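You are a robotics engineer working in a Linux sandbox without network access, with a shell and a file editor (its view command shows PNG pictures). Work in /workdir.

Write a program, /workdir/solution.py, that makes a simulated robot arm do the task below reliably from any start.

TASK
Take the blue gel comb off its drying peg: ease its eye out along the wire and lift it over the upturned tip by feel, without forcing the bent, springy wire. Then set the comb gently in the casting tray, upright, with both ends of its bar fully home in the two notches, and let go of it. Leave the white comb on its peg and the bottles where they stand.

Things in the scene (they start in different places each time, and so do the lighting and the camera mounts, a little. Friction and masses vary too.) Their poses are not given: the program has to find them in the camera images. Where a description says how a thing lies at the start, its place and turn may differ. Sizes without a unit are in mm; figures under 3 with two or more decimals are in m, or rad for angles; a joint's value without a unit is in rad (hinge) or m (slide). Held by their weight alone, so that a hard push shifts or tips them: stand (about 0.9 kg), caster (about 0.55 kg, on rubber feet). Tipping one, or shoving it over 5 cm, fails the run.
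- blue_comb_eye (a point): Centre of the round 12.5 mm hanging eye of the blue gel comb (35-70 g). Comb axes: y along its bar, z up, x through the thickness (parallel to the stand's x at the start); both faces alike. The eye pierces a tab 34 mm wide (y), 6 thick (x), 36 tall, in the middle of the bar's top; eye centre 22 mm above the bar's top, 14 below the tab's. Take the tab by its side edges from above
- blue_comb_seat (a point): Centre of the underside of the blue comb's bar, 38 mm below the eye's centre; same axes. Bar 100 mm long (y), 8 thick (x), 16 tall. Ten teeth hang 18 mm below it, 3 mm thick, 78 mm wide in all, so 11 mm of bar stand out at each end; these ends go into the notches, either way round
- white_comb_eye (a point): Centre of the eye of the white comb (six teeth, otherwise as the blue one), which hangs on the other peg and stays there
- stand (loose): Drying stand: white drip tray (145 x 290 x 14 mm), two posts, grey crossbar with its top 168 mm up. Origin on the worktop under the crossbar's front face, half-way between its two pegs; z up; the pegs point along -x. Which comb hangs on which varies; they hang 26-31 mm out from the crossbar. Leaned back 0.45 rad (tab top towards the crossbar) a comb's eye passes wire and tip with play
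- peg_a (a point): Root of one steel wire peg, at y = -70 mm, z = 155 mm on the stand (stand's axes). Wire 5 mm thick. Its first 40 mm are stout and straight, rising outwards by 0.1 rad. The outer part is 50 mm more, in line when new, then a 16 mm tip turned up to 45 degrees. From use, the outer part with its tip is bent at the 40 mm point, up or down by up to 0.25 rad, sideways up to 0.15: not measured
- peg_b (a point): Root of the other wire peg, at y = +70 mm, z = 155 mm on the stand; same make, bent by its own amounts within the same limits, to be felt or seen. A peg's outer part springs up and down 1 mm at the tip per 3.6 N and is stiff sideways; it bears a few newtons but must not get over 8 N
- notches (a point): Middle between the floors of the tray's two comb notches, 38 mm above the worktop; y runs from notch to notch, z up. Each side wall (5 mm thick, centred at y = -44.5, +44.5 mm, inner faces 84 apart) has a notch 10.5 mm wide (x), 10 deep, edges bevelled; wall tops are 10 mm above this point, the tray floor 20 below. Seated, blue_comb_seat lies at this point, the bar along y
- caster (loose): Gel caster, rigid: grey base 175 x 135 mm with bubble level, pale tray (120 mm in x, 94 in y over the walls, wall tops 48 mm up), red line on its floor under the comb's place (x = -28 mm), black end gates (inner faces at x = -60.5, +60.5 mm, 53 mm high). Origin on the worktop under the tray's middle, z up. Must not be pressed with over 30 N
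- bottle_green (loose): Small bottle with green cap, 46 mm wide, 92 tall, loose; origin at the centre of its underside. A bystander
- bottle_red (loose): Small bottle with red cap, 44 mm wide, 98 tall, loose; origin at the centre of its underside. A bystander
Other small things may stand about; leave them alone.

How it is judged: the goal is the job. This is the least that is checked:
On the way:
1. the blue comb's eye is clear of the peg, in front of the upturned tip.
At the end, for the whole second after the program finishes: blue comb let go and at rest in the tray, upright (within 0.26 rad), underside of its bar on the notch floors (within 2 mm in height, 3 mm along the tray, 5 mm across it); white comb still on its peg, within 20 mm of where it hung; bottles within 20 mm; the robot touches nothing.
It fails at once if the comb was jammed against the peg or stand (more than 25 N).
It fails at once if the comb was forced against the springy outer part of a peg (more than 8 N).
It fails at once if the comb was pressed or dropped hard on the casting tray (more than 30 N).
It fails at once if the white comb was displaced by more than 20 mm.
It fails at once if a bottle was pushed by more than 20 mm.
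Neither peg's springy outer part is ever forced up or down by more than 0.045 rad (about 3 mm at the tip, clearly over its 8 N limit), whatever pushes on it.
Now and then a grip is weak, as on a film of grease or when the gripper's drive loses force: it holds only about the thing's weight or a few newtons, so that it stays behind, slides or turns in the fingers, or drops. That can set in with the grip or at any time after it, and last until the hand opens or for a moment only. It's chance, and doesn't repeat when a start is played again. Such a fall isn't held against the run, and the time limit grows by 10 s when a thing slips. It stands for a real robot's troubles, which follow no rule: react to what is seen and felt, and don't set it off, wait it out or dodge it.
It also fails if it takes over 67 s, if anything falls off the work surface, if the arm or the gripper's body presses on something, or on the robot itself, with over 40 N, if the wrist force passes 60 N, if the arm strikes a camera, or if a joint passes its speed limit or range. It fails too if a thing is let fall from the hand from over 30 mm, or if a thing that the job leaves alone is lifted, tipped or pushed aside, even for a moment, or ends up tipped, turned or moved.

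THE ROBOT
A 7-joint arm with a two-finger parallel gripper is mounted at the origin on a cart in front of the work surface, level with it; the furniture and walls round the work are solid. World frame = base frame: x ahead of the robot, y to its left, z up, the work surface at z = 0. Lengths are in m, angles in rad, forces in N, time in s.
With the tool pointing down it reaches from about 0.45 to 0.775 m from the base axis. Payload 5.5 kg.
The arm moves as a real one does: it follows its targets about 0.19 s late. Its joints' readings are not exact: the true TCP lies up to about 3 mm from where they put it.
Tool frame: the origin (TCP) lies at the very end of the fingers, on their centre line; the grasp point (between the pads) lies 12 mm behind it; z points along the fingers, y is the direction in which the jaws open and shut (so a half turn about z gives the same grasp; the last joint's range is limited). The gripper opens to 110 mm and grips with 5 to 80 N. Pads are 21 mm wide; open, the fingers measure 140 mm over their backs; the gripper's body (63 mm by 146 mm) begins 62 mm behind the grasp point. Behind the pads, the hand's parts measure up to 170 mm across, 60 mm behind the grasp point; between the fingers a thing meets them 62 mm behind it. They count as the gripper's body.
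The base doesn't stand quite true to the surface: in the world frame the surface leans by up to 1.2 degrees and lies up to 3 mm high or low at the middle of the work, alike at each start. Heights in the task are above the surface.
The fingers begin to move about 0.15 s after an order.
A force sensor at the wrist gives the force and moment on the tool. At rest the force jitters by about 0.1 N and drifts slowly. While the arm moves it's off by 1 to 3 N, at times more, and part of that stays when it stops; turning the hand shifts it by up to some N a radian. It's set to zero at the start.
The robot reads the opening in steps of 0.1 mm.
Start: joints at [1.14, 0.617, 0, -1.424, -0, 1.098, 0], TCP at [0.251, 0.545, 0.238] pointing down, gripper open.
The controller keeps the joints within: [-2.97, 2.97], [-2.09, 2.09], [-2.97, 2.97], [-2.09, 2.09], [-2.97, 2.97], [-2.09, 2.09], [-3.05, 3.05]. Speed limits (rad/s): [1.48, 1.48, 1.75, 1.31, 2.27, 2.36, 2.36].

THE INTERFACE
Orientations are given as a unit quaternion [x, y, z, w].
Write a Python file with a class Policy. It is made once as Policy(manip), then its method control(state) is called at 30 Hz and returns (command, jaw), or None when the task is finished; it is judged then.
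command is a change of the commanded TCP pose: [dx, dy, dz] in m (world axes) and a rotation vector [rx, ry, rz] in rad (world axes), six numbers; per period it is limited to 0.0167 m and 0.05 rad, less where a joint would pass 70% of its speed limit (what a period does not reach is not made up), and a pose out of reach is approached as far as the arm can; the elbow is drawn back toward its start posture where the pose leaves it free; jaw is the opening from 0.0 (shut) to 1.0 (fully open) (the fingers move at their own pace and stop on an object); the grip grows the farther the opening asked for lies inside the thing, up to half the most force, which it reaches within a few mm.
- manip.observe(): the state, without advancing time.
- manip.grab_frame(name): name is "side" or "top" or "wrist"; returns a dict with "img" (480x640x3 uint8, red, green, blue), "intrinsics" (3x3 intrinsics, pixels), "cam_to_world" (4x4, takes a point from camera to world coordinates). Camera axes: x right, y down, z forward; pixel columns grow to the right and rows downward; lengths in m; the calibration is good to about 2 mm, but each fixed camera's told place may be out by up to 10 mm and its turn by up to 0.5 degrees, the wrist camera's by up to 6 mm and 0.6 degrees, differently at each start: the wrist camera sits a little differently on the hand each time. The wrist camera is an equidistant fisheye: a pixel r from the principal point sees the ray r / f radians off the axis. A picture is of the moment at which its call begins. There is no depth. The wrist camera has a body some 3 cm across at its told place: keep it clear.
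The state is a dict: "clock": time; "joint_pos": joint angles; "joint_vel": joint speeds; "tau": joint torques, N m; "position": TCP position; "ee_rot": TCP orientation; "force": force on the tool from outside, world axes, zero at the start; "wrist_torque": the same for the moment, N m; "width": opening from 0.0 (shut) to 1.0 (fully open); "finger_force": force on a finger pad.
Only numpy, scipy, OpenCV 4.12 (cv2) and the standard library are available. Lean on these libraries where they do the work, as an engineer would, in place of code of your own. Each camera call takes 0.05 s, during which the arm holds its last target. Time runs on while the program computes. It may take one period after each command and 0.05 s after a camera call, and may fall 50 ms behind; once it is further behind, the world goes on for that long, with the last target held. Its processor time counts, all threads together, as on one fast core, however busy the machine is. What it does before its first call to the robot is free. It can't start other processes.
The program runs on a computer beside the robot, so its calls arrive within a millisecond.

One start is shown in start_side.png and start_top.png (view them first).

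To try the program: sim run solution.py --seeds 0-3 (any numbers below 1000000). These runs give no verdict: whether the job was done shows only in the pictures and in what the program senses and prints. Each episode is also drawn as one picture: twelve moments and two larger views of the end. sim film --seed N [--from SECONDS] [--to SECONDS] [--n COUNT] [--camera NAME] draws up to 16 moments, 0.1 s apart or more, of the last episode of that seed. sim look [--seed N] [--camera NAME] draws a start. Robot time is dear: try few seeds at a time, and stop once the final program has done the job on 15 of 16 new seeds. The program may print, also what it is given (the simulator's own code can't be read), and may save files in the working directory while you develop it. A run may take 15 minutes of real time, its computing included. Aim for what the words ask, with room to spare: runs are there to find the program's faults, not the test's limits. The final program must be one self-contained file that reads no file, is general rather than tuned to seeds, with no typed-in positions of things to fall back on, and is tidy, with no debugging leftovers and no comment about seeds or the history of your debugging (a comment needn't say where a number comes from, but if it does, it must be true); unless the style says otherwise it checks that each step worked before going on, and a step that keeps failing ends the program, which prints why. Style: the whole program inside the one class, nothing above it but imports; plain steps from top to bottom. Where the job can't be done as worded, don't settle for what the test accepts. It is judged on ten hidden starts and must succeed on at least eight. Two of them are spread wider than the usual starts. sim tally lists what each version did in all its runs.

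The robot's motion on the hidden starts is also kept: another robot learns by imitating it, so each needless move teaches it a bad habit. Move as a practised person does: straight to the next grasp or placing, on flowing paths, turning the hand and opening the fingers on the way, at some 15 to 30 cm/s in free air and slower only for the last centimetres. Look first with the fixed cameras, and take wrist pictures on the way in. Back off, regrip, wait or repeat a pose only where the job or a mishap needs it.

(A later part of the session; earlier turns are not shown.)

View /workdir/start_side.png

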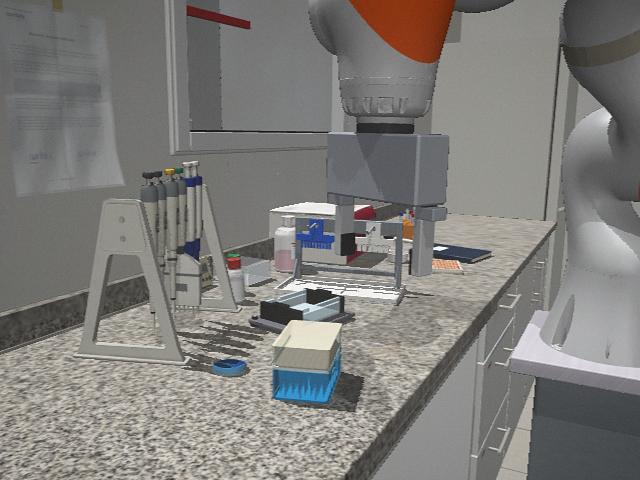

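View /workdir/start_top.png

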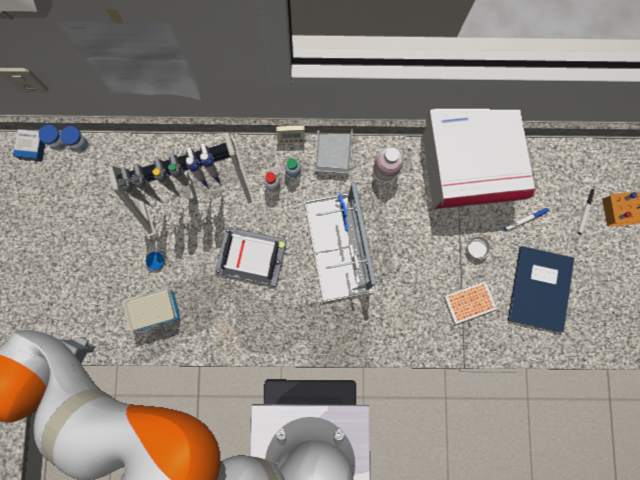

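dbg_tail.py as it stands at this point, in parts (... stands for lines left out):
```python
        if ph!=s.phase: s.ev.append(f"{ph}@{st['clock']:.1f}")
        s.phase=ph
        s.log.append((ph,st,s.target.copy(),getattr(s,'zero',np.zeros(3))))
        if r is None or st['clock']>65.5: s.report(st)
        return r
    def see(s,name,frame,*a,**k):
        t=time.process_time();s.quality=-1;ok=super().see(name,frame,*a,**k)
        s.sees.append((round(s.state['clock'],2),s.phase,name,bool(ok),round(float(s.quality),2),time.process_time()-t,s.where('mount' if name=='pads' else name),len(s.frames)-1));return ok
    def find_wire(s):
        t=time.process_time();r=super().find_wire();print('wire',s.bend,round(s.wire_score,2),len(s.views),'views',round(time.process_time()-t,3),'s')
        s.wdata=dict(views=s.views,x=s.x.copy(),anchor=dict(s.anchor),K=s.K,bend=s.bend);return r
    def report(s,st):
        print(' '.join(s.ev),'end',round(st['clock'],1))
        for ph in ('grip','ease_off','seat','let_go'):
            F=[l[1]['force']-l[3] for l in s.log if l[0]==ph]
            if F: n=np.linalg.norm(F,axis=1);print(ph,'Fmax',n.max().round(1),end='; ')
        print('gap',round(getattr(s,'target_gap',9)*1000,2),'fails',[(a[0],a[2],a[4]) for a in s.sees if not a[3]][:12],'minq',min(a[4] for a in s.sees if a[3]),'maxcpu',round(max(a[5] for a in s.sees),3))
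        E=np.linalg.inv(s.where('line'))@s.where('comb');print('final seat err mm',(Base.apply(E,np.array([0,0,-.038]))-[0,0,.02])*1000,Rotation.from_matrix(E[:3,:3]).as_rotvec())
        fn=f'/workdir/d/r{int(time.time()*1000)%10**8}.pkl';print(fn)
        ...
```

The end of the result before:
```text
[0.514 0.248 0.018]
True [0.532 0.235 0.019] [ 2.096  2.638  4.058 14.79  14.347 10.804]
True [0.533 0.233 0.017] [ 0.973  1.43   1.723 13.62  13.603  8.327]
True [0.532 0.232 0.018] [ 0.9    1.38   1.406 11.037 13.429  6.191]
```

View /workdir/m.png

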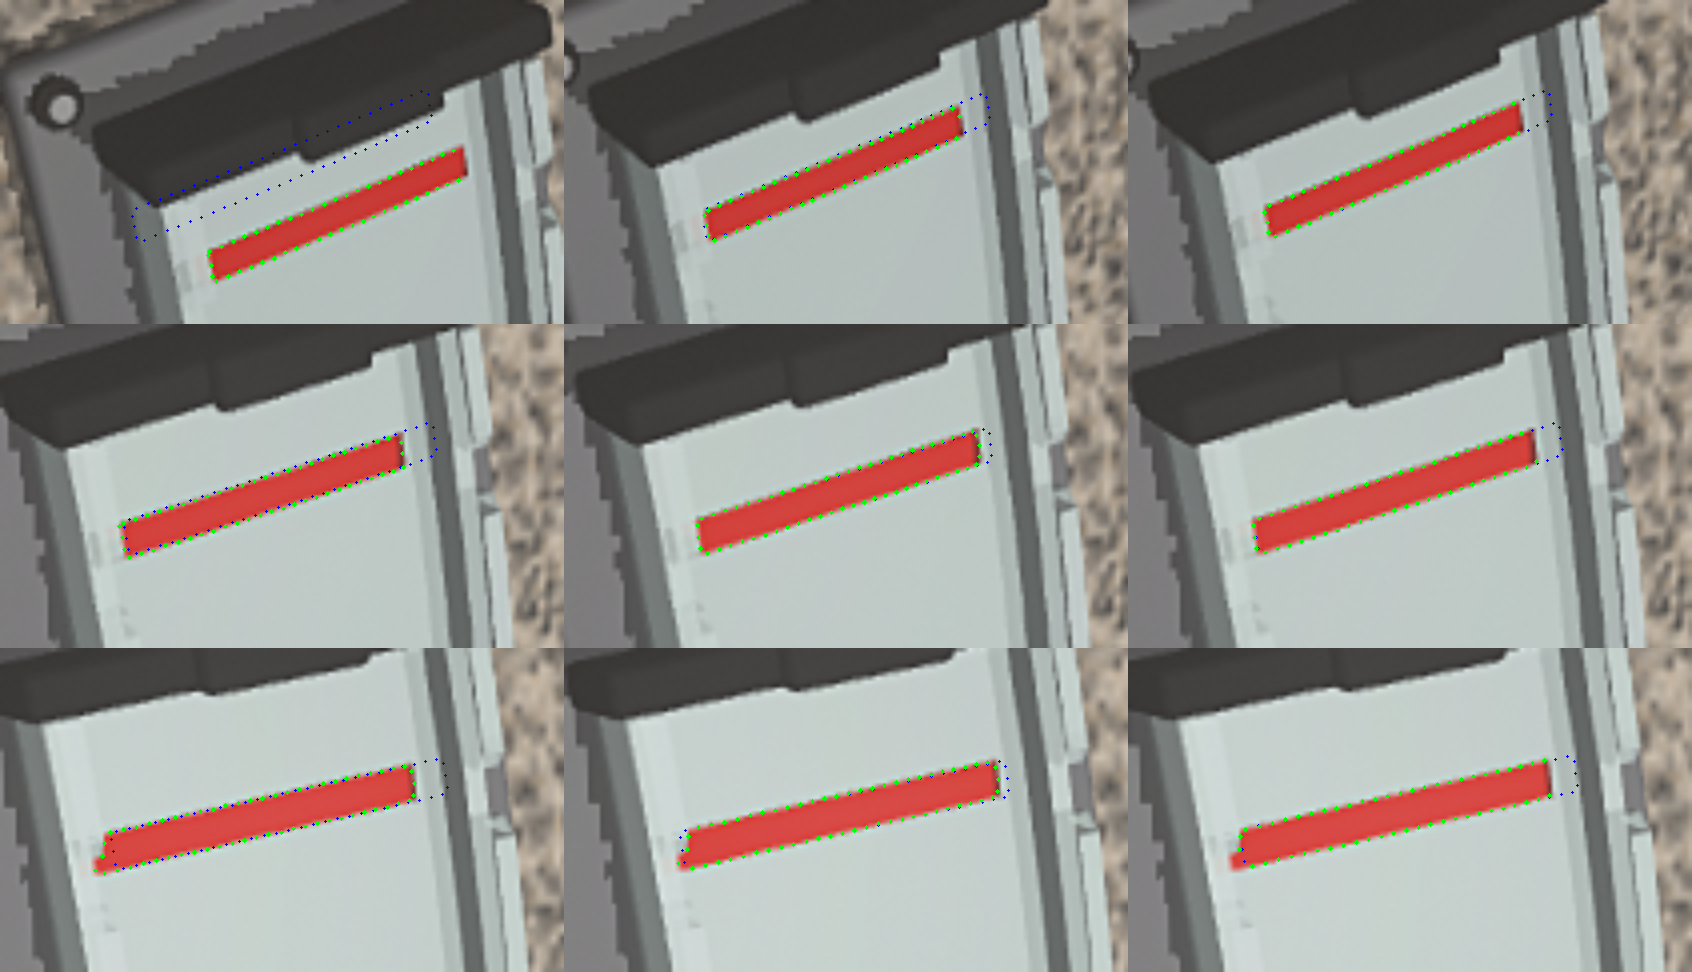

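```bash
cd /workdir; cat > k.py <<'E'
import pickle,numpy as np,glob
from solution import Policy as P
from scipy.spatial.transform import Rotation as Ro
from scipy.optimize import least_squares
np.set_printoptions(precision=4,suppress=True,linewidth=200)
L=pickle.load(open('d/r13932103.pkl','rb'))['log']
AX=[(0,0,1),(0,1,0),(0,0,1),(0,-1,0),(0,0,1),(0,1,0),(0,0,1)]
def fk(q,d):
    T=np.eye(4);fr=[]
    for a,l,x in zip(AX,[0,d[0],0,d[1],0,d[2],0],q):
        T=T@P.pose((0,0,l),np.array(a)*x);fr.append((T[:3,:3]@a,T[:3,3]))
    T=T@P.pose((0,0,d[3]));return T,np.array([np.r_[np.cross(a,T[:3,3]-o),a] for a,o in fr]).T
r=least_squares(lambda d:np.concatenate([fk(l[1]['joint_pos'],d)[0][:3,3]-l[1]['position'] for l in L[::10]]),[.36,.42,.4,.3]);print(r.x,abs(r.fun).max())
print(np.linalg.inv(fk(L[200][1]['joint_pos'],r.x)[0][:3,:3])@Ro.from_quat(L[200][1]['ee_rot']).as_matrix())
lim=np.array([1.48,1.48,1.75,1.31,2.27,2.36,2.36])
for i in range(1,len(L)):
    dx=np.r_[P.difference(L[i-1][2],L[i][2])];J=fk(L[i][1]['joint_pos'],r.x)[1];u=np.linalg.pinv(J)@dx*30/lim
    if abs(u).max()>.6: print(round(L[i][1]['clock'],2),u.round(2),(L[i][1]['joint_vel']/lim).round(2))
print([l[1]['joint_pos'].round(2) for l in L[::60]])
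t=np.array([l[1]['clock'] for l in L]);m=np.array([l[1]['position'] for l in L]);c=np.array([l[2][:3,3] for l in L])
def sim(x):
    tt=np.arange(0,8,.002);u=c[np.clip(np.searchsorted(t,tt-0,side='right')-1,0,None)];y=u.copy()
    for i in range(1,len(tt)): y[i]=y[i-1]+(u[i]-y[i-1])*.002/x[1]
    k=t<7.9
    return (np.c_[[np.interp(t[k]-x[0],tt,y[:,j]) for j in range(3)]].T-m[k]).ravel()*1000
r=least_squares(sim,[.07,.11]);print(r.x,abs(r.fun).max(),r.fun.std())
E
python3 k.py
```

```text
[0.36   0.42   0.4    0.2835] 1.651045966610809e-11
[[ 1.  0. -0.]
 [-0.  1. -0.]
 [ 0.  0.  1.]]
8.09 [ 0.66 -0.19 -0.03 -0.11 -0.1  -0.18  0.49] [ 0.14 -0.06  0.   -0.03 -0.02 -0.03  0.1 ]
8.12 [ 0.67 -0.18 -0.03 -0.1  -0.1  -0.18  0.5 ] [ 0.14 -0.06 -0.   -0.03 -0.02 -0.03  0.11]
8.31 [ 0.67 -0.08 -0.04 -0.01 -0.11 -0.14  0.5 ] [ 0.38 -0.07 -0.02 -0.   -0.07 -0.07  0.27]
8.34 [ 0.68 -0.06 -0.05  0.01 -0.12 -0.14  0.51] [ 0.35 -0.05 -0.03  0.01 -0.07 -0.06  0.26]
8.38 [ 0.7  -0.05 -0.05  0.03 -0.13 -0.14  0.52] [ 0.38 -0.05 -0.04  0.02 -0.08 -0.06  0.29]
8.41 [ 0.71 -0.03 -0.06  0.05 -0.14 -0.14  0.53] [ 0.43 -0.04 -0.04  0.04 -0.09 -0.06  0.33]
8.44 [ 0.64  0.01 -0.04  0.07 -0.11 -0.12  0.47] [ 0.49 -0.02 -0.05  0.07 -0.11 -0.06  0.37]
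8.53 [ 0.66  0.06 -0.06  0.13 -0.13 -0.11  0.49] [ 0.49  0.   -0.05  0.09 -0.11 -0.05  0.36]
8.56 [ 0.67  0.09 -0.07  0.15 -0.14 -0.11  0.5 ] [ 0.45  0.01 -0.06  0.1  -0.11 -0.04  0.34]
8.59 [ 0.68  0.11 -0.08  0.17 -0.15 -0.11  0.5 ] [ 0.47  0.03 -0.06  0.12 -0.11 -0.04  0.35]
8.62 [ 0.69  0.14 -0.09  0.19 -0.16 -0.11  0.51] [ 0.5   0.06 -0.07  0.15 -0.12 -0.04  0.38]
8.74 [ 0.67  0.25 -0.11  0.27 -0.16 -0.08  0.48] [ 0.51  0.11 -0.07  0.21 -0.12 -0.02  0.37]
8.78 [ 0.67  0.27 -0.12  0.28 -0.16 -0.09  0.48] [ 0.46  0.11 -0.08  0.2  -0.11 -0.02  0.33]
[array([ 1.14,  0.62,  0.  , -1.42,  0.  ,  1.1 , -0.  ]), array([ 0.39,  0.31, -0.06, -1.95,  0.07,  0.88, -1.25]), array([-0.19,  0.61, -0.05, -1.75,  0.11,  0.8 , -2.1 ]), array([-0.36,  0.65,  0.13, -1.74,  0.28,  0.94, -2.22]), array([ 0.35,  0.73,  0.04, -1.61,  0.05,  0.79, -1.38]), array([ 0.36,  0.82,  0.04, -1.61,  0.05,  0.7 , -1.38]), array([ 0.34,  0.74,  0.04, -1.61,  0.05,  0.78, -1.38])]
[0.0778 0.1309] 3.00035976580363 0.5460489794222104
```

```bash
cd /workdir; cat > edit1.py <<'E'
import re
old=open('solution.py').read()
def part(a,b): return old[old.index(a):old.index(b)] if b else old[old.index(a):]
head='''import itertools

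import cv2
import numpy as np
from scipy.optimize import approx_fprime
from scipy.spatial.transform import Rotation


class Policy:
    """Takes the blue comb off its peg and seats it in the casting tray.

    `job` lists the steps; those that move the arm are generators that yield one command per
    period. Poses are 4x4 matrices. The comb's origin is its eye, the line's is the middle of the
    caster's red line, the peg's is the point of the wire where the comb hung at first.
    """

    # Shapes, as boxes [low corner, high corner] given in mm.
    COMB = 1e-3 * np.array([[[-3, -17, -22], [3, 17, 14]],             # tab
                            [[-4, -50, -38], [4, 50, -22]],            # bar
                            [[-1.5, -38, -56], [1.5, 38, -38]]])       # teeth
    COMB_ROUNDING = (0, 0.0015, 0)
    LINE = 1e-3 * np.array([[[-3.95, -40, 0], [3.95, 40, 0.2]]])
    CASTER = 1e-3 * np.array([[[-32, 42, 0], [88, 47, 30]], [[-32, -47, 0], [88, -42, 30]],     # walls
                              [[-44, -50, 0], [-32, 50, 38]], [[88, -50, 0], [100, 50, 38]],    # gates
                              [[-60, -68, -18], [116, 68, -1]]])                                # base
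    STAND = 1e-3 * np.array([[[-85, -215, -62], [50, 215, 42]],        # room for the pegs on either side
                             [[-10, -215, -160], [50, 215, 15]]])      # and for the posts
    BOTTLE = 1e-3 * np.array([[[-32, -32, -100], [32, 32, 10]]])
    WRIST = 1e-3 * np.array([[[-34, -87, -160], [34, 87, -72]],        # gripper's body
                             [[-92, -4, -160], [-52, 36, -120]],       # camera
                             [[-60, -60, -220], [60, 60, -160]], [[-80, -80, -360], [80, 80, -220]]])

    STROKE, OPEN, SHUT, TAB = 0.110, 0.054, 0.024, 0.034
    EYE_HANGING, EYE_PLAY, LINE_HEIGHT, EYE_OVER_LINE = 0.154, 0.00375, 0.018, 0.058
    STOUT_RISE, TIP_TURN, OUTER, TIP = 0.1, np.pi / 4 - 0.1, 0.050, 0.016
    HOVER = 0.012

    # The arm: each joint's axis and distance from the one before, and the limits.
    AXES = np.array([(0, 0, 1), (0, 1, 0), (0, 0, 1), (0, -1, 0), (0, 0, 1), (0, 1, 0), (0, 0, 1)], float)
    LINKS, FLANGE = (0, 0.36, 0, 0.42, 0, 0.40, 0), 0.2835
    RANGES = np.array([2.97, 2.09, 2.97, 2.09, 2.97, 2.09, 3.05])
    SPEEDS = np.array([1.48, 1.48, 1.75, 1.31, 2.27, 2.36, 2.36])

    # The poses that one Kalman filter estimates, and their places in its state.
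    SLOTS = {"mount": slice(0, 6), "comb": slice(6, 12), "line": slice(12, 18), "held": slice(18, 24)}

    def __init__(self, manip):
        self.manip = manip
        self.steps = self.job()
        self.force, self.zero = np.zeros(3), np.zeros(3)
        self.anchor, self.x, self.cov = {}, np.zeros(24), np.eye(24)
        self.opening, self.views, self.bend = self.STROKE, [], None

    def control(self, state):
        self.state = state
        self.force = self.force + 0.5 * (state["force"] - self.force)
        try:
            return next(self.steps, None)
        except RuntimeError as why:
            print("Stopped:", why)
            return None

    # ------------------------------------------------------------------ the job

    def job(self):
        self.survey()
        hanging, grip, place = True, self.grip_at(0), self.seats()[0]
        for _ in range(6):
            yield from self.approach(grip, hanging)
            holding = yield from self.take_hold()
            if holding and hanging:
                holding = yield from self.ease_off()
            if holding:
                holding = yield from self.carry(place, hanging)
            if holding:
                yield from self.set_down(place)
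            yield from self.let_go(rise=holding)
            yield from self.find_comb()
            if self.is_home():
                return
            hanging = self.is_hanging()
            grip, place = (self.grip_at(0), self.seats()[0]) if hanging else self.choose_grip()
        raise RuntimeError("the comb is still not in the notches after six grips")

    def survey(self):
        """Finds comb, caster and bottles roughly from above, and the wrist camera's mount from the pads."""
        self.target = self.tool()
        top = self.manip.grab_frame("top")
        hsv = cv2.cvtColor(top["img"], cv2.COLOR_RGB2HSV)
        blue = cv2.inRange(hsv, (104, 90, 40), (118, 255, 255))
        green = cv2.inRange(hsv, (60, 80, 40), (85, 255, 255))
        red = cv2.inRange(hsv, (0, 90, 40), (4, 255, 255)) | cv2.inRange(hsv, (176, 90, 40), (180, 255, 255))
        comb, comb_bar = self.find_bar(top, blue, self.EYE_HANGING - 0.014, 0.097, "blue comb")
        line, line_bar = self.find_bar(top, red, self.LINE_HEIGHT, 0.080, "red line")
        self.bottles = [self.pose(middle) for middle, size, _ in self.blobs(top, red | green, 0.095)
                        if 0.018 < size[0] and size[1] < 0.05]
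        comb[2] = self.EYE_HANGING
        comb = self.upright(comb, comb_bar, comb - line)  # the pegs point to the caster's side
        line = self.upright(line, line_bar, comb[:3, 0])

        frame = self.snap()
        self.expect("mount", np.linalg.inv(frame["tool"]) @ frame["cam_to_world"], 0.004, 0.007)
        self.expect("comb", comb @ self.pose(turn=(0, 0.05, 0)), 0.005, (0.03, 0.04, 0.06))
        self.expect("line", line, 0.005, (0.015, 0.015, 0.05))
        self.expect("held", np.eye(4), 0.005, 0.1)
        for axis in (0, 1):  # the top camera's error shifts both alike
            both = [self.SLOTS[name].start + axis for name in ("comb", "line")]
            self.cov[np.ix_(both, both)] += 0.012 ** 2
        self.mount_seen = self.see("pads", frame, 26)

    def approach(self, grip, hanging):
        """Brings the open fingers round the tab, measuring caster, comb and wire on the way in."""
        self.opening = self.OPEN if hanging else self.TAB + 0.012
        first, seen = self.bend is None, []

        def goal():
            return self.where("comb") @ grip

        def look():
            if self.in_view("comb"):
                frame = self.snap()
                if self.see("comb", frame, 8 if "comb" in seen else 44 if first else 16):
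                    seen.append("comb")
                self.views.append(frame)
            elif first and seen.count("line") < 3 and self.in_view("line"):
                frame = self.snap()
                self.mount_seen |= self.see("pads", frame, 4 if self.mount_seen else 26)
                if self.see("line", frame, 40):
                    seen.append("line")

        if hanging and np.linalg.norm(self.difference(self.target, goal())[0]) < 0.03:
            yield from self.glide(goal())
            look()
        elif hanging:
            yield from self.travel(goal, self.EYE_HANGING + 0.068, look, lambda: "comb" in seen or not first)
        else:
            self.loosen("comb", 0.002, 0.01)
            cruise = max(self.target[2, 3], goal()[2, 3] + 0.08)
            yield from self.travel(lambda: self.raised(goal(), 0.008), cruise, look, lambda: True)
            yield from self.lower(goal, 0.008, 0)
            return
        yield from self.settle(goal)

    def take_hold(self):
        """Shuts the fingers on the tab and measures how the comb sits in them; says whether it is held firmly."""
        self.zero, self.opening, began = self.force, self.SHUT, self.state["clock"]
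        yield self.command(self.target)
        if self.bend is None:
            self.find_wire(self.views + [self.snap()])
        while not self.firm() and self.state["clock"] - began < 0.7:
            yield self.command(self.target)
        self.expect("held", np.linalg.inv(self.tool()) @ self.where("comb"), 0.0015, 0.02)
        return self.firm() and self.see_held(self.snap())

    def ease_off(self):
        """Leads the eye along the wire and over its tip; hangs the comb back if the grip gives way first."""
        held, looked = self.where("held"), self.state["clock"]
        lean = self.STOUT_RISE + self.bend[1] + self.TIP_TURN / 2
        for command in self.follow_wire(self.OUTER + self.TIP + 0.012, lean):
            yield command
            slipping = not self.firm()
            if self.state["clock"] - looked > 0.3:
                looked = self.state["clock"]
                slipping |= not self.see_held(self.snap()) or self.moved(held, self.where("held"))
            if slipping and self.along_wire() < self.OUTER + self.TIP - 0.002:
                break
        else:
            return True
        print("The grip gave way on the wire.")
        yield self.command(self.tool())
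        if self.has_tab() and self.see_held(self.snap()):
            rest = min(self.along_wire(), self.OUTER - 0.008)
            if self.along_wire() > rest:
                yield from self.follow_wire(rest, None)
            yield from self.follow_wire(rest, 0.05)
        return False

    def follow_wire(self, end, lean):
        """Moves the eye to `end` on the wire and leans the comb to `lean`, slowing for and giving way to forces."""
        held = self.where("held")
        first = self.target @ held
        start = self.along_wire(first)
        leaned = first if lean is None else self.peg @ self.pose(turn=(0, lean, 0))
        off_centre = first[:3, 3] - self.on_wire(start)
        duration = max(abs(end - start) / self.wire_speed, np.linalg.norm(self.difference(first, leaned)[1]) / 0.5, 0.3)
        turning = np.clip((self.OUTER - start) / (end - start), 0.3, 1) if end > self.OUTER else 1
        done, pace, give = 0.0, 0.0, np.zeros(3)
        began = last = self.state["clock"]
        while done < 1:
            now = self.state["clock"]
            dt, last = now - last, now
            if now - began > duration + 10:
                raise RuntimeError("the comb is stuck on the wire")
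            force = self.force - self.zero
            load = np.linalg.norm(force)
            give += force / max(load, 1e-6) * np.clip(load - 1.5, 0, 3) * 0.003 * dt
            pace = min(pace + dt / 0.4, np.interp(load, [1.8, 3.5], [1, 0]))
            done = min(1, done + pace * dt / duration)
            comb = self.blend(first, leaned, self.ease(done / turning))
            comb[:3, 3] = (self.on_wire(start + (end - start) * done) + give
                           + off_centre * (1 - self.ease((now - began) / 0.5)))
            yield self.command(comb @ np.linalg.inv(held))

    def carry(self, place, off_peg):
        """Carries the comb to just over its place, turning it on the way; says whether it is still held."""
        self.loosen("line", 0.002, 0.005)
        seen = {"held": True, "line": False}

        def look():
            frame = self.snap()
            seen["held"] = self.see_held(frame)
            if self.in_view("line"):
                seen["line"] |= self.see("line", frame, 6 if seen["line"] else 20)

        def ready():
            return seen["held"] and (seen["line"] or not off_peg)

        if off_peg:
            cruise = max(self.target[2, 3] + 0.01, self.EYE_HANGING + 0.01)
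            drift = self.on_wire(1) - self.on_wire(1 - self.wire_speed)  # the hand leaves the tip at speed
        else:
            cruise, drift = self.EYE_HANGING + 0.01, np.zeros(3)
            yield from self.glide(self.lifted(self.target))
        for command in self.travel(lambda: self.raised(self.tool_for(place), self.HOVER), cruise, look, ready, drift):
            yield command
            if not self.has_tab():
                print("The comb has dropped.")
                yield self.command(self.tool())
                return False
        return True

    def set_down(self, place):
        """Lowers the comb until it bears on the caster."""
        self.see_held(self.snap())
        yield from self.lower(lambda: self.tool_for(place), self.HOVER, -0.003)

    def let_go(self, rise):
        """Opens the fingers and, if asked, rises clear of the comb."""
        self.expect("comb", self.tool() @ self.where("held"), 0.003, 0.1)
        self.opening, began = self.TAB + 0.014, self.state["clock"]
        while self.state["width"] * self.STROKE < self.TAB + 0.006:
            if self.state["clock"] - began > 2:
                raise RuntimeError("the fingers do not open")
            yield self.command(self.target)
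        if rise:
            yield from self.glide(self.raised(self.target, 0.055))

    def find_comb(self):
        """Measures where the comb has come to rest: first where it was let go, else from higher up."""
        for _ in range(6):
            before = self.where("comb")
            self.expect("comb", before, 0.005, 0.15)
            if not self.see("comb", self.snap(), 30):
                break
            if self.is_home() or not self.moved(before, self.where("comb")):
                return
            yield from self.wait(0.15)
        over = self.upright(self.where("comb")[:3, 3], self.peg[:3, 1], self.peg[:3, 0]) @ self.grip_at(0)
        over[2, 3] = 0.24
        if self.target[2, 3] < self.EYE_HANGING:
            yield from self.glide(self.lifted(self.target))
        for radius in (0.04, 0.10):
            frames = []
            for side in (-1, 1):
                pose = over @ self.pose((0.02, side * radius, 0))
                pose[:2, 3] *= np.clip(np.hypot(*pose[:2, 3]), 0.43, 0.74) / np.hypot(*pose[:2, 3])
                yield from self.travel(lambda: pose, pose[2, 3], lambda: None, lambda: True)
                frames.append(self.snap())
            if self.search(frames, over[:3, 3]):
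                return
        raise RuntimeError("the comb is nowhere to be seen")

    def is_home(self):
        """Whether the comb stands upright with both ends of its bar on the notch floors."""
        comb = np.linalg.inv(self.where("line") @ self.seats()[0]) @ self.where("comb")
        ends = self.apply(comb, np.array([[0, -0.0445, -0.038], [0, 0.0445, -0.038]]))
        misfit = np.abs(ends * [1, 0, 1] - [0, 0, -0.038]).max(0) + [0, abs(ends[:, 1].mean()), 0]
        return comb[2, 2] > np.cos(0.2) and (misfit < (0.003, 0.0045, 0.002)).all()

    def is_hanging(self):
        """Whether the comb is on its peg; if so, its pose is taken with x along the stand's."""
        comb = self.where("comb")
        if np.linalg.norm(self.on_wire(self.along_wire(comb)) - comb[:3, 3]) > 0.009:
            return False
        if comb[:3, 0] @ self.peg[:3, 0] < 0:
            self.expect("comb", comb @ self.pose(turn=(0, 0, np.pi)), 0.002, 0.05)
        return True

    def choose_grip(self):
        """A grip on a fallen comb, and a place for it: the notches, or else flat on the tray's walls.

        A comb that lies flat can be stood up only by a hand that leans over its tab. Where there is no
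        room for that, it is first laid on the walls with its tab to the open side.
        """
        comb, line = self.where("comb"), self.where("line")
        if comb[2, 0] > 0:  # both faces are alike: let x point down
            comb = comb @ self.pose(turn=(0, 0, np.pi))
            self.expect("comb", comb, 0.002, 0.03)
        flat = self.pose((0.027, 0, 0.034), (0, np.pi / 2, 0))
        rests = [self.pose((0.054, 0, 0), (0, 0, np.pi)) @ flat, self.pose((0.02, 0, 0)) @ flat]
        for places, angles in ((self.seats(), (0, 20, 35, 45, 55)), (rests, (90, 75, 105, 60, 120, 45, 135))):
            for angle, spin in itertools.product(-np.radians(angles), (0, np.pi)):
                grip = self.grip_at(angle) @ self.pose(turn=(0, 0, spin))
                if (comb @ grip)[2, 2] < -0.68 and self.is_free(comb @ grip) and self.is_free(self.lifted(comb @ grip)):
                    for place in places:
                        if self.is_free(line @ place @ grip):
                            return grip, place
        raise RuntimeError("the comb has fallen where the hand cannot take it")

    # ------------------------------------------------------------------ grips and places

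    def grip_at(self, angle):
        """The tool's pose on the comb, leaning `angle` about the bar; a leaning pad's corner just spans the tab."""
        grip = self.pose(turn=(0, angle, 0)) @ self.pose(turn=(np.pi, 0, 0))
        if abs(angle) < 0.5:
            grip[2, 3] = -0.017 + 0.0105 * abs(np.sin(angle))
        else:
            grip[:3, 3] = (0.0028 - 0.0105 * abs(np.cos(angle)), 0, -0.004 - 0.007 * np.sin(2 * abs(angle)))
        return grip

    def seats(self):
        """The comb's two poses in the notches, in the line's frame."""
        return [self.pose((0, 0, self.EYE_OVER_LINE), (0, 0, turn)) for turn in (0, np.pi)]

    def tool_for(self, place):
        return self.where("line") @ place @ np.linalg.inv(self.where("held"))

    def lifted(self, tool):
        """A pose clear of the bench: straight up, or back along the fingers where the stand is in the way."""
        height = max(0.13 - tool[2, 3], 0.03)
        if self.is_free(self.raised(tool, height)):
            return self.raised(tool, height)
        return self.raised(tool @ self.pose((0, 0, -height)), 0.02)

    def is_free(self, tool):
        """Whether the arm reaches a tool pose, with the hand clear of bench, stand, caster and bottles."""
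        hand = np.vstack([self.fingers(self.TAB + 0.012), self.WRIST])
        points = self.apply(tool, np.vstack([
            np.stack(np.meshgrid(*(np.linspace(a, b, 3 + int((b - a) / 0.012)) for a, b in box.T)), -1).reshape(-1, 3)
            for box in hand]))
        things = [(self.peg, self.STAND), (self.where("line"), self.CASTER)] + [(b, self.BOTTLE) for b in self.bottles]
        for pose, boxes in things:
            local = self.apply(np.linalg.inv(pose), points)[:, None]
            if ((local > boxes[:, 0]) & (local < boxes[:, 1])).all(2).any():
                return False
        bench = self.where("line")[2, 3] - self.LINE_HEIGHT
        return points[:, 2].min() > bench - 0.006 and (np.abs(self.joints_for(tool)) < self.RANGES - 0.04).all()

    def has_tab(self):
        return abs(self.state["width"] * self.STROKE - self.TAB) < 0.004

    def firm(self):
        return self.has_tab() and self.state["finger_force"] > 25

    def moved(self, before, after):
        shift, turn = self.difference(before, after)
        return np.linalg.norm(shift) > 0.0015 or np.linalg.norm(turn) > 0.06

    # ------------------------------------------------------------------ moving

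    def command(self, pose):
        """One period's command towards a tool pose, small enough for the controller to carry out in full."""
        step = np.concatenate(self.difference(self.target, pose))
        joint_step = np.linalg.pinv(self.arm(self.state["joint_pos"])[1]) @ step
        share = 1 / max(1, np.linalg.norm(step[:3]) / 0.014, np.linalg.norm(step[3:]) / 0.045,
                        np.abs(joint_step * 30 / (0.6 * self.SPEEDS)).max())
        self.target = self.blend(self.target, pose, share)
        return step * share, self.opening / self.STROKE

    def wait(self, duration):
        began = self.state["clock"]
        while self.state["clock"] - began < duration:
            yield self.command(self.target)

    def glide(self, pose):
        """A short straight move."""
        start, began, done = self.target, self.state["clock"] - 1 / 30, 0
        shift, turn = self.difference(start, pose)
        duration = 0.3 + max(np.linalg.norm(shift) / 0.14, np.linalg.norm(turn) / 0.6)
        while done < 1:
            done = (self.state["clock"] - began) / duration
            yield self.command(self.blend(start, pose, self.ease(done)))

    def travel(self, goal, cruise, look, ready, drift=np.zeros(3)):
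        """Flows across at the cruising height and, once `ready`, down onto a goal that `look` keeps refining."""
        start, aim = self.target, goal()
        route, length, turn = self.route(start, aim)
        first_aim, across = aim, 0.5 + max(length / 0.23, turn / 0.8, 0.4)
        down, descent = 0.0, min(0.6 + abs(cruise - aim[2, 3]) / 0.11, 1.6)
        began = last = looked = self.state["clock"]
        while down < 1 or last - began < across:
            now = self.state["clock"]
            t, dt, last = now - began + 1 / 30, now - last, now
            if t > across - 0.55 and ready():
                down += dt / descent
            elif t > across + 6:
                raise RuntimeError("the wrist camera does not find what the hand is going to")
            aim = self.blend(aim, goal(), min(1, dt / 0.15))
            share = self.ease(t / across)
            shift, turn = self.difference(first_aim, aim)
            pose = route(share)
            pose[:3, :3] = self.pose(turn=turn * share)[:3, :3] @ pose[:3, :3]
            pose[:2, 3] += shift[:2] * share
            pose[2, 3] = (start[2, 3] + (cruise - start[2, 3]) * self.ease(2 * t / across)
                          + (aim[2, 3] - cruise) * self.ease(down))
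            pose[:3, 3] += drift * t * max(0, 1 - t / across) ** 2
            yield self.command(pose)
            if t > across + 0.4 and np.linalg.norm((self.tool() - pose)[:2, 3]) > 0.003:
                yield from self.settle(lambda: pose)
                last = self.state["clock"]
            if self.state["clock"] - looked > 0.22 and (down < 0.9 or not ready()):
                looked = self.state["clock"]
                look()

    def route(self, start, end):
        """A path between two poses, its length and its turn.

        It bows outwards only as far as the arm's least reach requires, and spins the hand the way
        round that the last joint allows.
        """
        shift = (end - start)[:3, 3] * [1, 1, 0]
        outward = (start + end)[:3, 3] * [1, 1, 0] / np.hypot(*(start + end)[:2, 3])
        least = min(0.46, np.hypot(*start[:2, 3]) - 0.005, np.hypot(*end[:2, 3]) - 0.005)

        def position(share, bow):
            return start[:3, 3] + shift * share + outward * bow * 4 * share * (1 - share)

        shares = np.linspace(0, 1, 30)[:, None]
        for bow in np.arange(0, 0.25, 0.005):
            if np.linalg.norm(position(shares, bow)[:, :2], axis=1).min() >= least:
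                break
        swing = Rotation.align_vectors(end[:3, 2], start[:3, 2])[0].as_rotvec()
        spun = np.linalg.inv(self.pose(turn=swing) @ start) @ end
        spin = np.arctan2(spun[1, 0], spun[0, 0])
        joint_turn = self.joints_for(end) - self.state["joint_pos"]
        spin += 2 * np.pi * np.round((joint_turn[6] - joint_turn[0] - spin) / (2 * np.pi))

        def path(share):
            pose = self.pose(turn=swing * share) @ start @ self.pose(turn=(0, 0, spin * share))
            pose[:3, 3] = position(share, bow)
            return pose

        length = np.linalg.norm(np.diff(position(shares, bow), axis=0), axis=1).sum()
        return path, length, np.hypot(spin, 1.5 * np.linalg.norm(swing))

    def settle(self, goal):
        """Lets the arm arrive at the goal, making up any motion that the controller has left out."""
        for _ in range(3):
            began = self.state["clock"]
            while self.state["clock"] - began < 0.8:
                if np.linalg.norm((self.tool() - goal())[:3, 3]) < 0.0008:
                    return
                yield self.command(goal())
            self.target = self.tool()
            yield from self.glide(goal())
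        raise RuntimeError("the arm does not reach its goal")

    def lower(self, goal, gap, least):
        """Sinks from `gap` over the goal to `least`, or until something bears; gives way sideways."""
        give, aim = np.zeros(3), goal()
        began = last = self.state["clock"]
        while gap > least:
            now = self.state["clock"]
            dt, last = now - last, now
            force = self.force - self.zero
            if now - began < 0.3:
                self.zero = self.zero + 0.3 * force
            if force[2] > (4 if now - began < 0.3 else 1.5):
                yield self.command(self.raised(self.tool(), 0.0002))
                return
            give[:2] += (force[:2] - np.clip(force[:2], -1.2, 1.2)) * 0.002 * dt
            gap -= np.interp(gap, [0, 0.01], [0.005, 0.013]) * dt
            yield self.command(self.pose(give) @ self.raised(aim, gap))
        yield from self.wait(0.2)

    def arm(self, joints):
        """The tool's pose and Jacobian."""
        pose, axes, origins = np.eye(4), [], []
        for axis, link, angle in zip(self.AXES, self.LINKS, joints):
            pose = pose @ self.pose((0, 0, link), axis * angle)
            axes.append(pose[:3, :3] @ axis)
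            origins.append(pose[:3, 3])
        pose = pose @ self.pose((0, 0, self.FLANGE))
        return pose, np.hstack([np.cross(axes, pose[:3, 3] - origins), axes]).T

    def joints_for(self, tool):
        """Joint angles for a tool pose with the elbow up; the last is infinite if the pose is out of reach."""
        bearing = np.arctan2(tool[1, 3], tool[0, 3])
        joints = np.array([bearing, 0.7, 0, -1.5, 0, 0.9, bearing + np.pi - np.arctan2(tool[1, 0], tool[0, 0])])
        for _ in range(20):
            pose, jacobian = self.arm(joints)
            error = np.concatenate(self.difference(pose, tool))
            if np.linalg.norm(error) < 1e-3:
                return (joints + np.pi) % (2 * np.pi) - np.pi
            step = np.linalg.pinv(jacobian * [1, 1, 0, 1, 1, 1, 1]) @ error
            joints += step / max(1, np.abs(step).max() / 0.5)
        return np.r_[np.pi, (joints[1:] + np.pi) % (2 * np.pi) - np.pi]

'''
head=head.replace("the last is infinite if the pose is out of reach","the first is out of range if the pose is out of reach").replace("return np.r_[np.pi, (joints[1:] + np.pi) % (2 * np.pi) - np.pi]","return np.r_[np.pi, (joints[1:] + np.pi) % (2 * np.pi) - np.pi]")
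wire=part("    # ------------------------------------------------------------------ the wire","    # ------------------------------------------------------------------ seeing")
wire=wire.replace('''    def along_wire(self, point):
''','''    def along_wire(self, comb=None):
        """How far past the knee the eye of a comb is, by default of the comb in the hand."""
        point = (self.tool() @ self.where("held") if comb is None else comb)[:3, 3]
''').replace("def find_wire(self):","def find_wire(self, frames):").replace("for tool, image in self.views:","for frame in frames:").replace("np.log(image +",'np.log(frame["img"] +').replace("np.linalg.inv(tool @",'np.linalg.inv(frame["tool"] @').replace("        self.wire_score = scores.max()\n","        self.wire_speed = np.interp(scores.max(), [0.4, 0.6], [0.01, 0.035])  # a doubtful fit is left to feel\n")
seeing='''    # ------------------------------------------------------------------ seeing

    def blobs(self, frame, mask, height):
        """Middle, size and direction of each blob that the top camera sees over the bench, taken at this height."""
        _, labels, stats, _ = cv2.connectedComponentsWithStats(cv2.morphologyEx(mask, cv2.MORPH_CLOSE, np.ones((3, 3))))
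        camera = frame["cam_to_world"]
        for label in np.flatnonzero(stats[1:, cv2.CC_STAT_AREA] >= 25) + 1:
            v, u = np.nonzero(labels == label)
            rays = np.c_[u, v, np.ones(len(u))] @ (camera[:3, :3] @ np.linalg.inv(frame["intrinsics"])).T
            points = camera[:3, 3] + rays * (height - camera[2, 3]) / rays[:, 2:]
            spread, axes = np.linalg.eigh(np.cov(points[:, :2].T))
            middle = points.mean(0)
            if middle[0] > 0.28 and np.hypot(*middle[:2]) < 0.82:
                yield middle, np.sqrt(12 * np.abs(spread)), np.r_[axes[:, 1], 0]

    def find_bar(self, frame, mask, height, length, what):
        """Middle and direction of the blob that is most like a thin bar of this length."""
        found = [(np.abs(size - (0.009, length)).sum(), middle, direction)
                 for middle, size, direction in self.blobs(frame, mask, height)]
        misfit, middle, direction = min(found, key=lambda item: item[0], default=(1, None, None))
        if misfit > 0.035:
            raise RuntimeError(f"the top camera does not show the {what}")
        return middle, direction

    def snap(self):
        """A wrist picture, with the tool's pose and opening at that moment."""
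        self.state = self.manip.observe()
        frame = dict(self.manip.grab_frame("wrist"), tool=self.tool(), opening=self.state["width"] * self.STROKE)
        self.K = frame["intrinsics"]
        return frame

'''+part("    def expect(","    def see(")+'''    def see_held(self, frame):
        """Measures the comb in the hand, also if it has slid or swung in the fingers; says whether it is there."""
        held = self.where("held")
        self.loosen("held", 0.001, 0.02)
        if self.see("held", frame, 6) and self.quality > 0.55:
            return True
        fits = []
        for swing in (0, -0.3, 0.3, -0.6, 0.6):
            self.expect("held", held @ self.pose(turn=(0, swing, 0)), 0.005, 0.15)
            if self.see("held", frame, 24):
                fits.append((self.quality, self.where("held")))
                if self.quality > 0.55:
                    break
        self.expect("held", max(fits, key=lambda fit: fit[0])[1] if fits else held, 0.001, 0.02)
        return bool(fits)

    def search(self, frames, near):
        """Finds the comb, in any attitude, in two wrist pictures taken some way apart."""
        cameras = [frame["tool"] @ self.where("mount") for frame in frames]
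        masks, rays = [], []
        for frame, camera in zip(frames, cameras):
            mask = cv2.morphologyEx(self.colours("comb", frame)[0], cv2.MORPH_CLOSE, np.ones((3, 3)))
            _, labels, stats, middles = cv2.connectedComponentsWithStats(mask.astype(np.uint8))
            expected = self.project(self.apply(np.linalg.inv(camera), near * [1, 1, 0]))
            merit = np.minimum(stats[:, cv2.CC_STAT_AREA], 2500) / (60 + np.linalg.norm(middles - expected, axis=1))
            if len(merit) < 2:
                return False
            label = merit[1:].argmax() + 1
            offset = (middles[label] - self.K[:2, 2]) / self.K.diagonal()[:2]
            angle = np.linalg.norm(offset)
            rays.append(camera[:3, :3] @ np.r_[offset * np.sinc(angle / np.pi), np.cos(angle)])
            masks.append(labels == label)
        depths = np.linalg.lstsq(np.c_[rays[0], -rays[1]], (cameras[1] - cameras[0])[:3, 3], rcond=None)[0]
        middle = cameras[0][:3, 3] + np.clip(depths[0], 0.15, cameras[0][2, 3] / -rays[0][2]) * rays[0]
        corners = np.array([list(itertools.product(*box.T)) for box in self.COMB])

        def overlap(pose):
            total = 0
            for camera, mask in zip(cameras, masks):
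                drawn = np.zeros(mask.shape, np.uint8)
                for box in self.project(self.apply(np.linalg.inv(camera) @ pose, corners)):
                    cv2.fillConvexPoly(drawn, cv2.convexHull(np.round(box).astype(np.int32)), 1)
                total += np.count_nonzero(drawn & mask) / np.count_nonzero(drawn | mask)
            return total

        attitudes = itertools.product(range(0, 360, 15), (0, -25, 25), (90, 65, 115, 35, 5))
        guesses = [self.pose(middle, Rotation.from_euler("ZXY", angles, degrees=True).as_rotvec())
                   @ self.pose((0, 0, 0.025)) for angles in attitudes]
        fits, kept = [], (self.x.copy(), self.cov.copy())
        for guess in sorted(guesses, key=overlap)[-8:]:
            for _ in range(3):
                self.expect("comb", guess, 0.01, 0.25)
                quality = sum(self.see("comb", frame, 12, 0.2) and self.quality for frame in frames) / 2
                guess = self.where("comb")
                self.x, self.cov = kept[0].copy(), kept[1].copy()
            fits.append((quality + overlap(guess), quality, guess))
        _, quality, best = max(fits, key=lambda fit: fit[0])
        self.expect("comb", best, 0.002, 0.03)
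        return quality > 0.4

    @staticmethod
    def colours(name, frame):
        """Where the picture has a thing's colour, and a tone that falls at its edge."""
        red, green, blue = cv2.split(frame["img"].astype(np.float32))
        if name == "pads":
            inside, tone = green < 0.55 * np.median(green[450:, 100:540]), -green  # darker than the gripper's body
        elif name == "line":
            inside, tone = red > 1.6 * np.maximum(green, blue) + 10, red - green
        else:
            inside, tone = (blue > 1.3 * green + 4) & (blue > 1.8 * red), blue - red
        return inside.astype(np.float32), tone

    @staticmethod
    def fingers(opening, thickness=0.016, width=0.0115, length=0.075):
        """Boxes for the two fingers, or with other sizes for their pads, in the tool's frame."""
        half = opening / 2 - 0.00025
        return np.array([[[-width, half, -length], [width, half + thickness, -0.0005]],
                         [[-width, -half - thickness, -length], [width, -half, -0.0005]]])

    def see(self, name, frame, search, least=0.4):
        """Fits a thing's outline to a wrist picture, as an iterated Kalman update; says whether it fitted."""
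        inside, tone = self.colours(name, frame)
        to_tool = np.eye(4) if name in ("pads", "held") else np.linalg.inv(frame["tool"])
        screens = [(np.eye(4), np.vstack([self.fingers(frame["opening"]), self.WRIST[:1]]))]
        if name == "pads":
            boxes, rounding, screens = self.fingers(frame["opening"], 0.0029, 0.0105, 0.027), (0, 0), []
        elif name == "line":
            boxes, rounding = self.LINE, (0,)
            screens.append((to_tool @ self.where("line"), self.CASTER))
        else:
            boxes, rounding = self.COMB, self.COMB_ROUNDING

        def in_tool(x):
            return to_tool if name == "pads" else to_tool @ self.where(name, x)

        def pixels(x, points):
            return self.project(self.apply(np.linalg.inv(self.where("mount", x)) @ in_tool(x), points))

        def misfit(x):
            return ((pixels(x, points[found]) - edge[found]) * normal[found]).sum(1)

        if name in ("comb", "line"):
            self.loosen(name, 0.0001, 0.0005)  # the joints' readings err differently from place to place
        x, prior, self.quality = self.x.copy(), np.linalg.inv(self.cov), 0
        for wide, reach, tolerance in ((search, 6, 3), (0, 4, 1), (0, 2, 0.4)):
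            eye = self.where("mount", x)[:3, 3]
            points, outward = self.outline(boxes, rounding, self.apply(np.linalg.inv(in_tool(x)), eye))
            at = pixels(x, points)
            free = ((at > 5) & (at < (635, 475))).all(1)
            for pose, screen in screens:
                back = np.linalg.inv(pose)
                free &= ~self.hidden(screen, self.apply(back, eye), self.apply(back @ in_tool(x), points), 1)
            if free.sum() < 20:
                return False
            points, outward, at = points[free], outward[free], at[free]
            normal = pixels(x, points + 1e-4 * outward) - at
            normal /= np.linalg.norm(normal, axis=1, keepdims=True)
            edge, found = self.find_edges(inside, tone, at, normal, wide, reach)
            if found.sum() < 12:
                return False
            slope, error, start = approx_fprime(x, misfit, 1e-6), misfit(x), x
            for step in range(4):
                left = (error + slope @ (x - start)) * (step > 0 or not wide)
                weight = 1 / (1 + (left / tolerance) ** 2) / 0.5 ** 2
                information = prior + slope.T @ (weight[:, None] * slope)
                x = start - np.linalg.solve(information, slope.T @ (weight * error) + prior @ (start - self.x))
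        self.quality = (np.abs(misfit(x)) < 0.7).sum() / len(points)
        if self.quality < least:
            return False
        self.x, self.cov = x, np.linalg.inv(information)
        return True

'''+part("    def outline(",None).replace("def outline(self, shape, eye)","def outline(self, boxes, radii, eye)").replace("zip(*shape)","zip(boxes, radii)").replace("shape[0]","boxes").replace('''    def upright(''','''    def raised(self, pose, height):
        return self.pose((0, 0, height)) @ pose

    def upright(''')
open('solution.py','w').write(head+wire+seeing)
E
cp solution.py v1.py; python3 edit1.py
python3 - <<'E'
s=open('/workdir/dbg_tail.py').read()
s=s.replace("def find_wire(s):","def find_wire(s,fr):").replace("super().find_wire()","super().find_wire(fr)").replace("round(s.wire_score,2),len(s.views)","round(s.wire_speed,3),len(fr)").replace("views=s.views","views=fr")
s=s.replace("('grip','ease_off','seat','let_go')","('take_hold','ease_off','carry','set_down','let_go')").replace("'gap',round(getattr(s,'target_gap',9)*1000,2),","'minfinger',round(min([l[1]['finger_force'] for l in s.log if l[0] in('ease_off','carry','set_down')]+[99])),")
s=s.replace("if r is None or st['clock']>65.5: s.report(st)","if r is None or ((st['clock']>66 or np.linalg.norm(st['force'])>18) and not hasattr(s,'rep')): s.rep=1;s.report(st)")
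s=s.replace("min(a[4] for a in s.sees if a[3])","{n:min(a[4] for a in s.sees if a[3] and a[2]==n) for n in {a[2] for a in s.sees if a[3]}}")
open('/workdir/dbg_tail.py','w').write(s)
E
bash go.sh 0-3
```

```text
seed 0: ran (15.06 s, 0.06 s of it while the program computed)
  peaks (forces smoothed over 0.04 s; joint_speed as a share of its limit): {'wrist_N': 7.81, 'joint_speed': 0.58}
  printed:
    wire [ 0.013  0.221 -0.071] 0.035 6 views 0.104 s
    approach@0.0 take_hold@5.0 ease_off@5.3 carry@8.2 set_down@11.3 let_go@12.8 end 13.7
    take_hold Fmax 2.1; ease_off Fmax 1.9; carry Fmax 4.5; set_down Fmax 4.5; let_go Fmax 10.1; minfinger 40 fails [(1.93, 'line', 0.0), (2.18, 'line', 0.0), (2.43, 'line', 0.0), (2.68, 'line', 0.0), (2.93, 'line', 0.0), (8.41, 'line', 0.0), (8.66, 'line', 0.0), (8.91, 'line', 0.0), (9.16, 'line', 0.0), (9.41, 'line', 0.0)] minq {'comb': 0.84, 'line': 1.0, 'held': 0.83, 'pads': 0.88} maxcpu 0.016
    final seat err mm [ 0.653  1.532 -0.32 ] [ 0.002 -0.001 -0.002]
    /workdir/d/r14467161.pkl
seed 1: ran (14.08 s)
  peaks (forces smoothed over 0.04 s; joint_speed as a share of its limit): {'wrist_N': 7.81, 'joint_speed': 0.53}
  printed:
    wire [ 0.012 -0.067 -0.1  ] 0.035 6 views 0.084 s
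    approach@0.0 take_hold@4.8 ease_off@5.0 carry@7.8 set_down@10.3 let_go@11.8 end 12.7
    take_hold Fmax 0.6; ease_off Fmax 2.0; carry Fmax 4.6; set_down Fmax 5.5; let_go Fmax 9.6; minfinger 8 fails [] minq {'line': 0.84, 'comb': 0.76, 'pads': 0.68, 'held': 0.56} maxcpu 0.016
    final seat err mm [-0.086  0.441 -0.09 ] [ 0.001  0.002 -0.004]
    /workdir/d/r14465656.pkl
seed 2: ran (14.82 s, 0.07 s of it while the program computed)
  peaks (forces smoothed over 0.04 s; joint_speed as a share of its limit): {'wrist_N': 9.06, 'joint_speed': 0.59}
  printed:
    wire [0.012 0.176 0.131] 0.035 6 views 0.12 s
    approach@0.0 take_hold@5.0 ease_off@5.3 carry@8.1 set_down@10.9 let_go@12.6 end 13.5
    take_hold Fmax 0.7; ease_off Fmax 1.7; carry Fmax 4.5; set_down Fmax 5.9; let_go Fmax 10.3; minfinger 40 fails [(2.17, 'line', 0.0), (2.42, 'line', 0.0), (2.67, 'line', 0.0), (2.92, 'line', 0.0)] minq {'comb': 0.74, 'pads': 0.94, 'held': 0.83, 'line': 0.95} maxcpu 0.016
    final seat err mm [-0.051  0.549 -0.389] [ 0.001  0.006 -0.002]
    /workdir/d/r14481786.pkl
seed 3: ran (14.07 s)
  peaks (forces smoothed over 0.04 s; joint_speed as a share of its limit): {'wrist_N': 9.09, 'joint_speed': 0.54}
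  printed:
    wire [ 0.01   0.078 -0.073] 0.035 6 views 0.091 s
    approach@0.0 take_hold@4.8 ease_off@5.0 carry@7.8 set_down@10.3 let_go@11.8 end 12.7
    take_hold Fmax 0.4; ease_off Fmax 1.6; carry Fmax 4.2; set_down Fmax 6.3; let_go Fmax 10.4; minfinger 40 fails [(1.7, 'line', 0.0), (1.95, 'line', 0.0), (2.2, 'line', 0.0)] minq {'line': 0.87, 'comb': 0.74, 'pads': 0.94, 'held': 0.8} maxcpu 0.02
    final seat err mm [-0.009  0.433  0.06 ] [ 0.001 -0.005 -0.004]
    /workdir/d/r14466166.pkl
seed 0 drawn, picture: /workdir/pics/film_9_0.png
seed 1 drawn, picture: /workdir/pics/film_9_1.png
seed 2 drawn, picture: /workdir/pics/film_9_2.png
seed 3 drawn, picture: /workdir/pics/film_9_3.png
4 run
```

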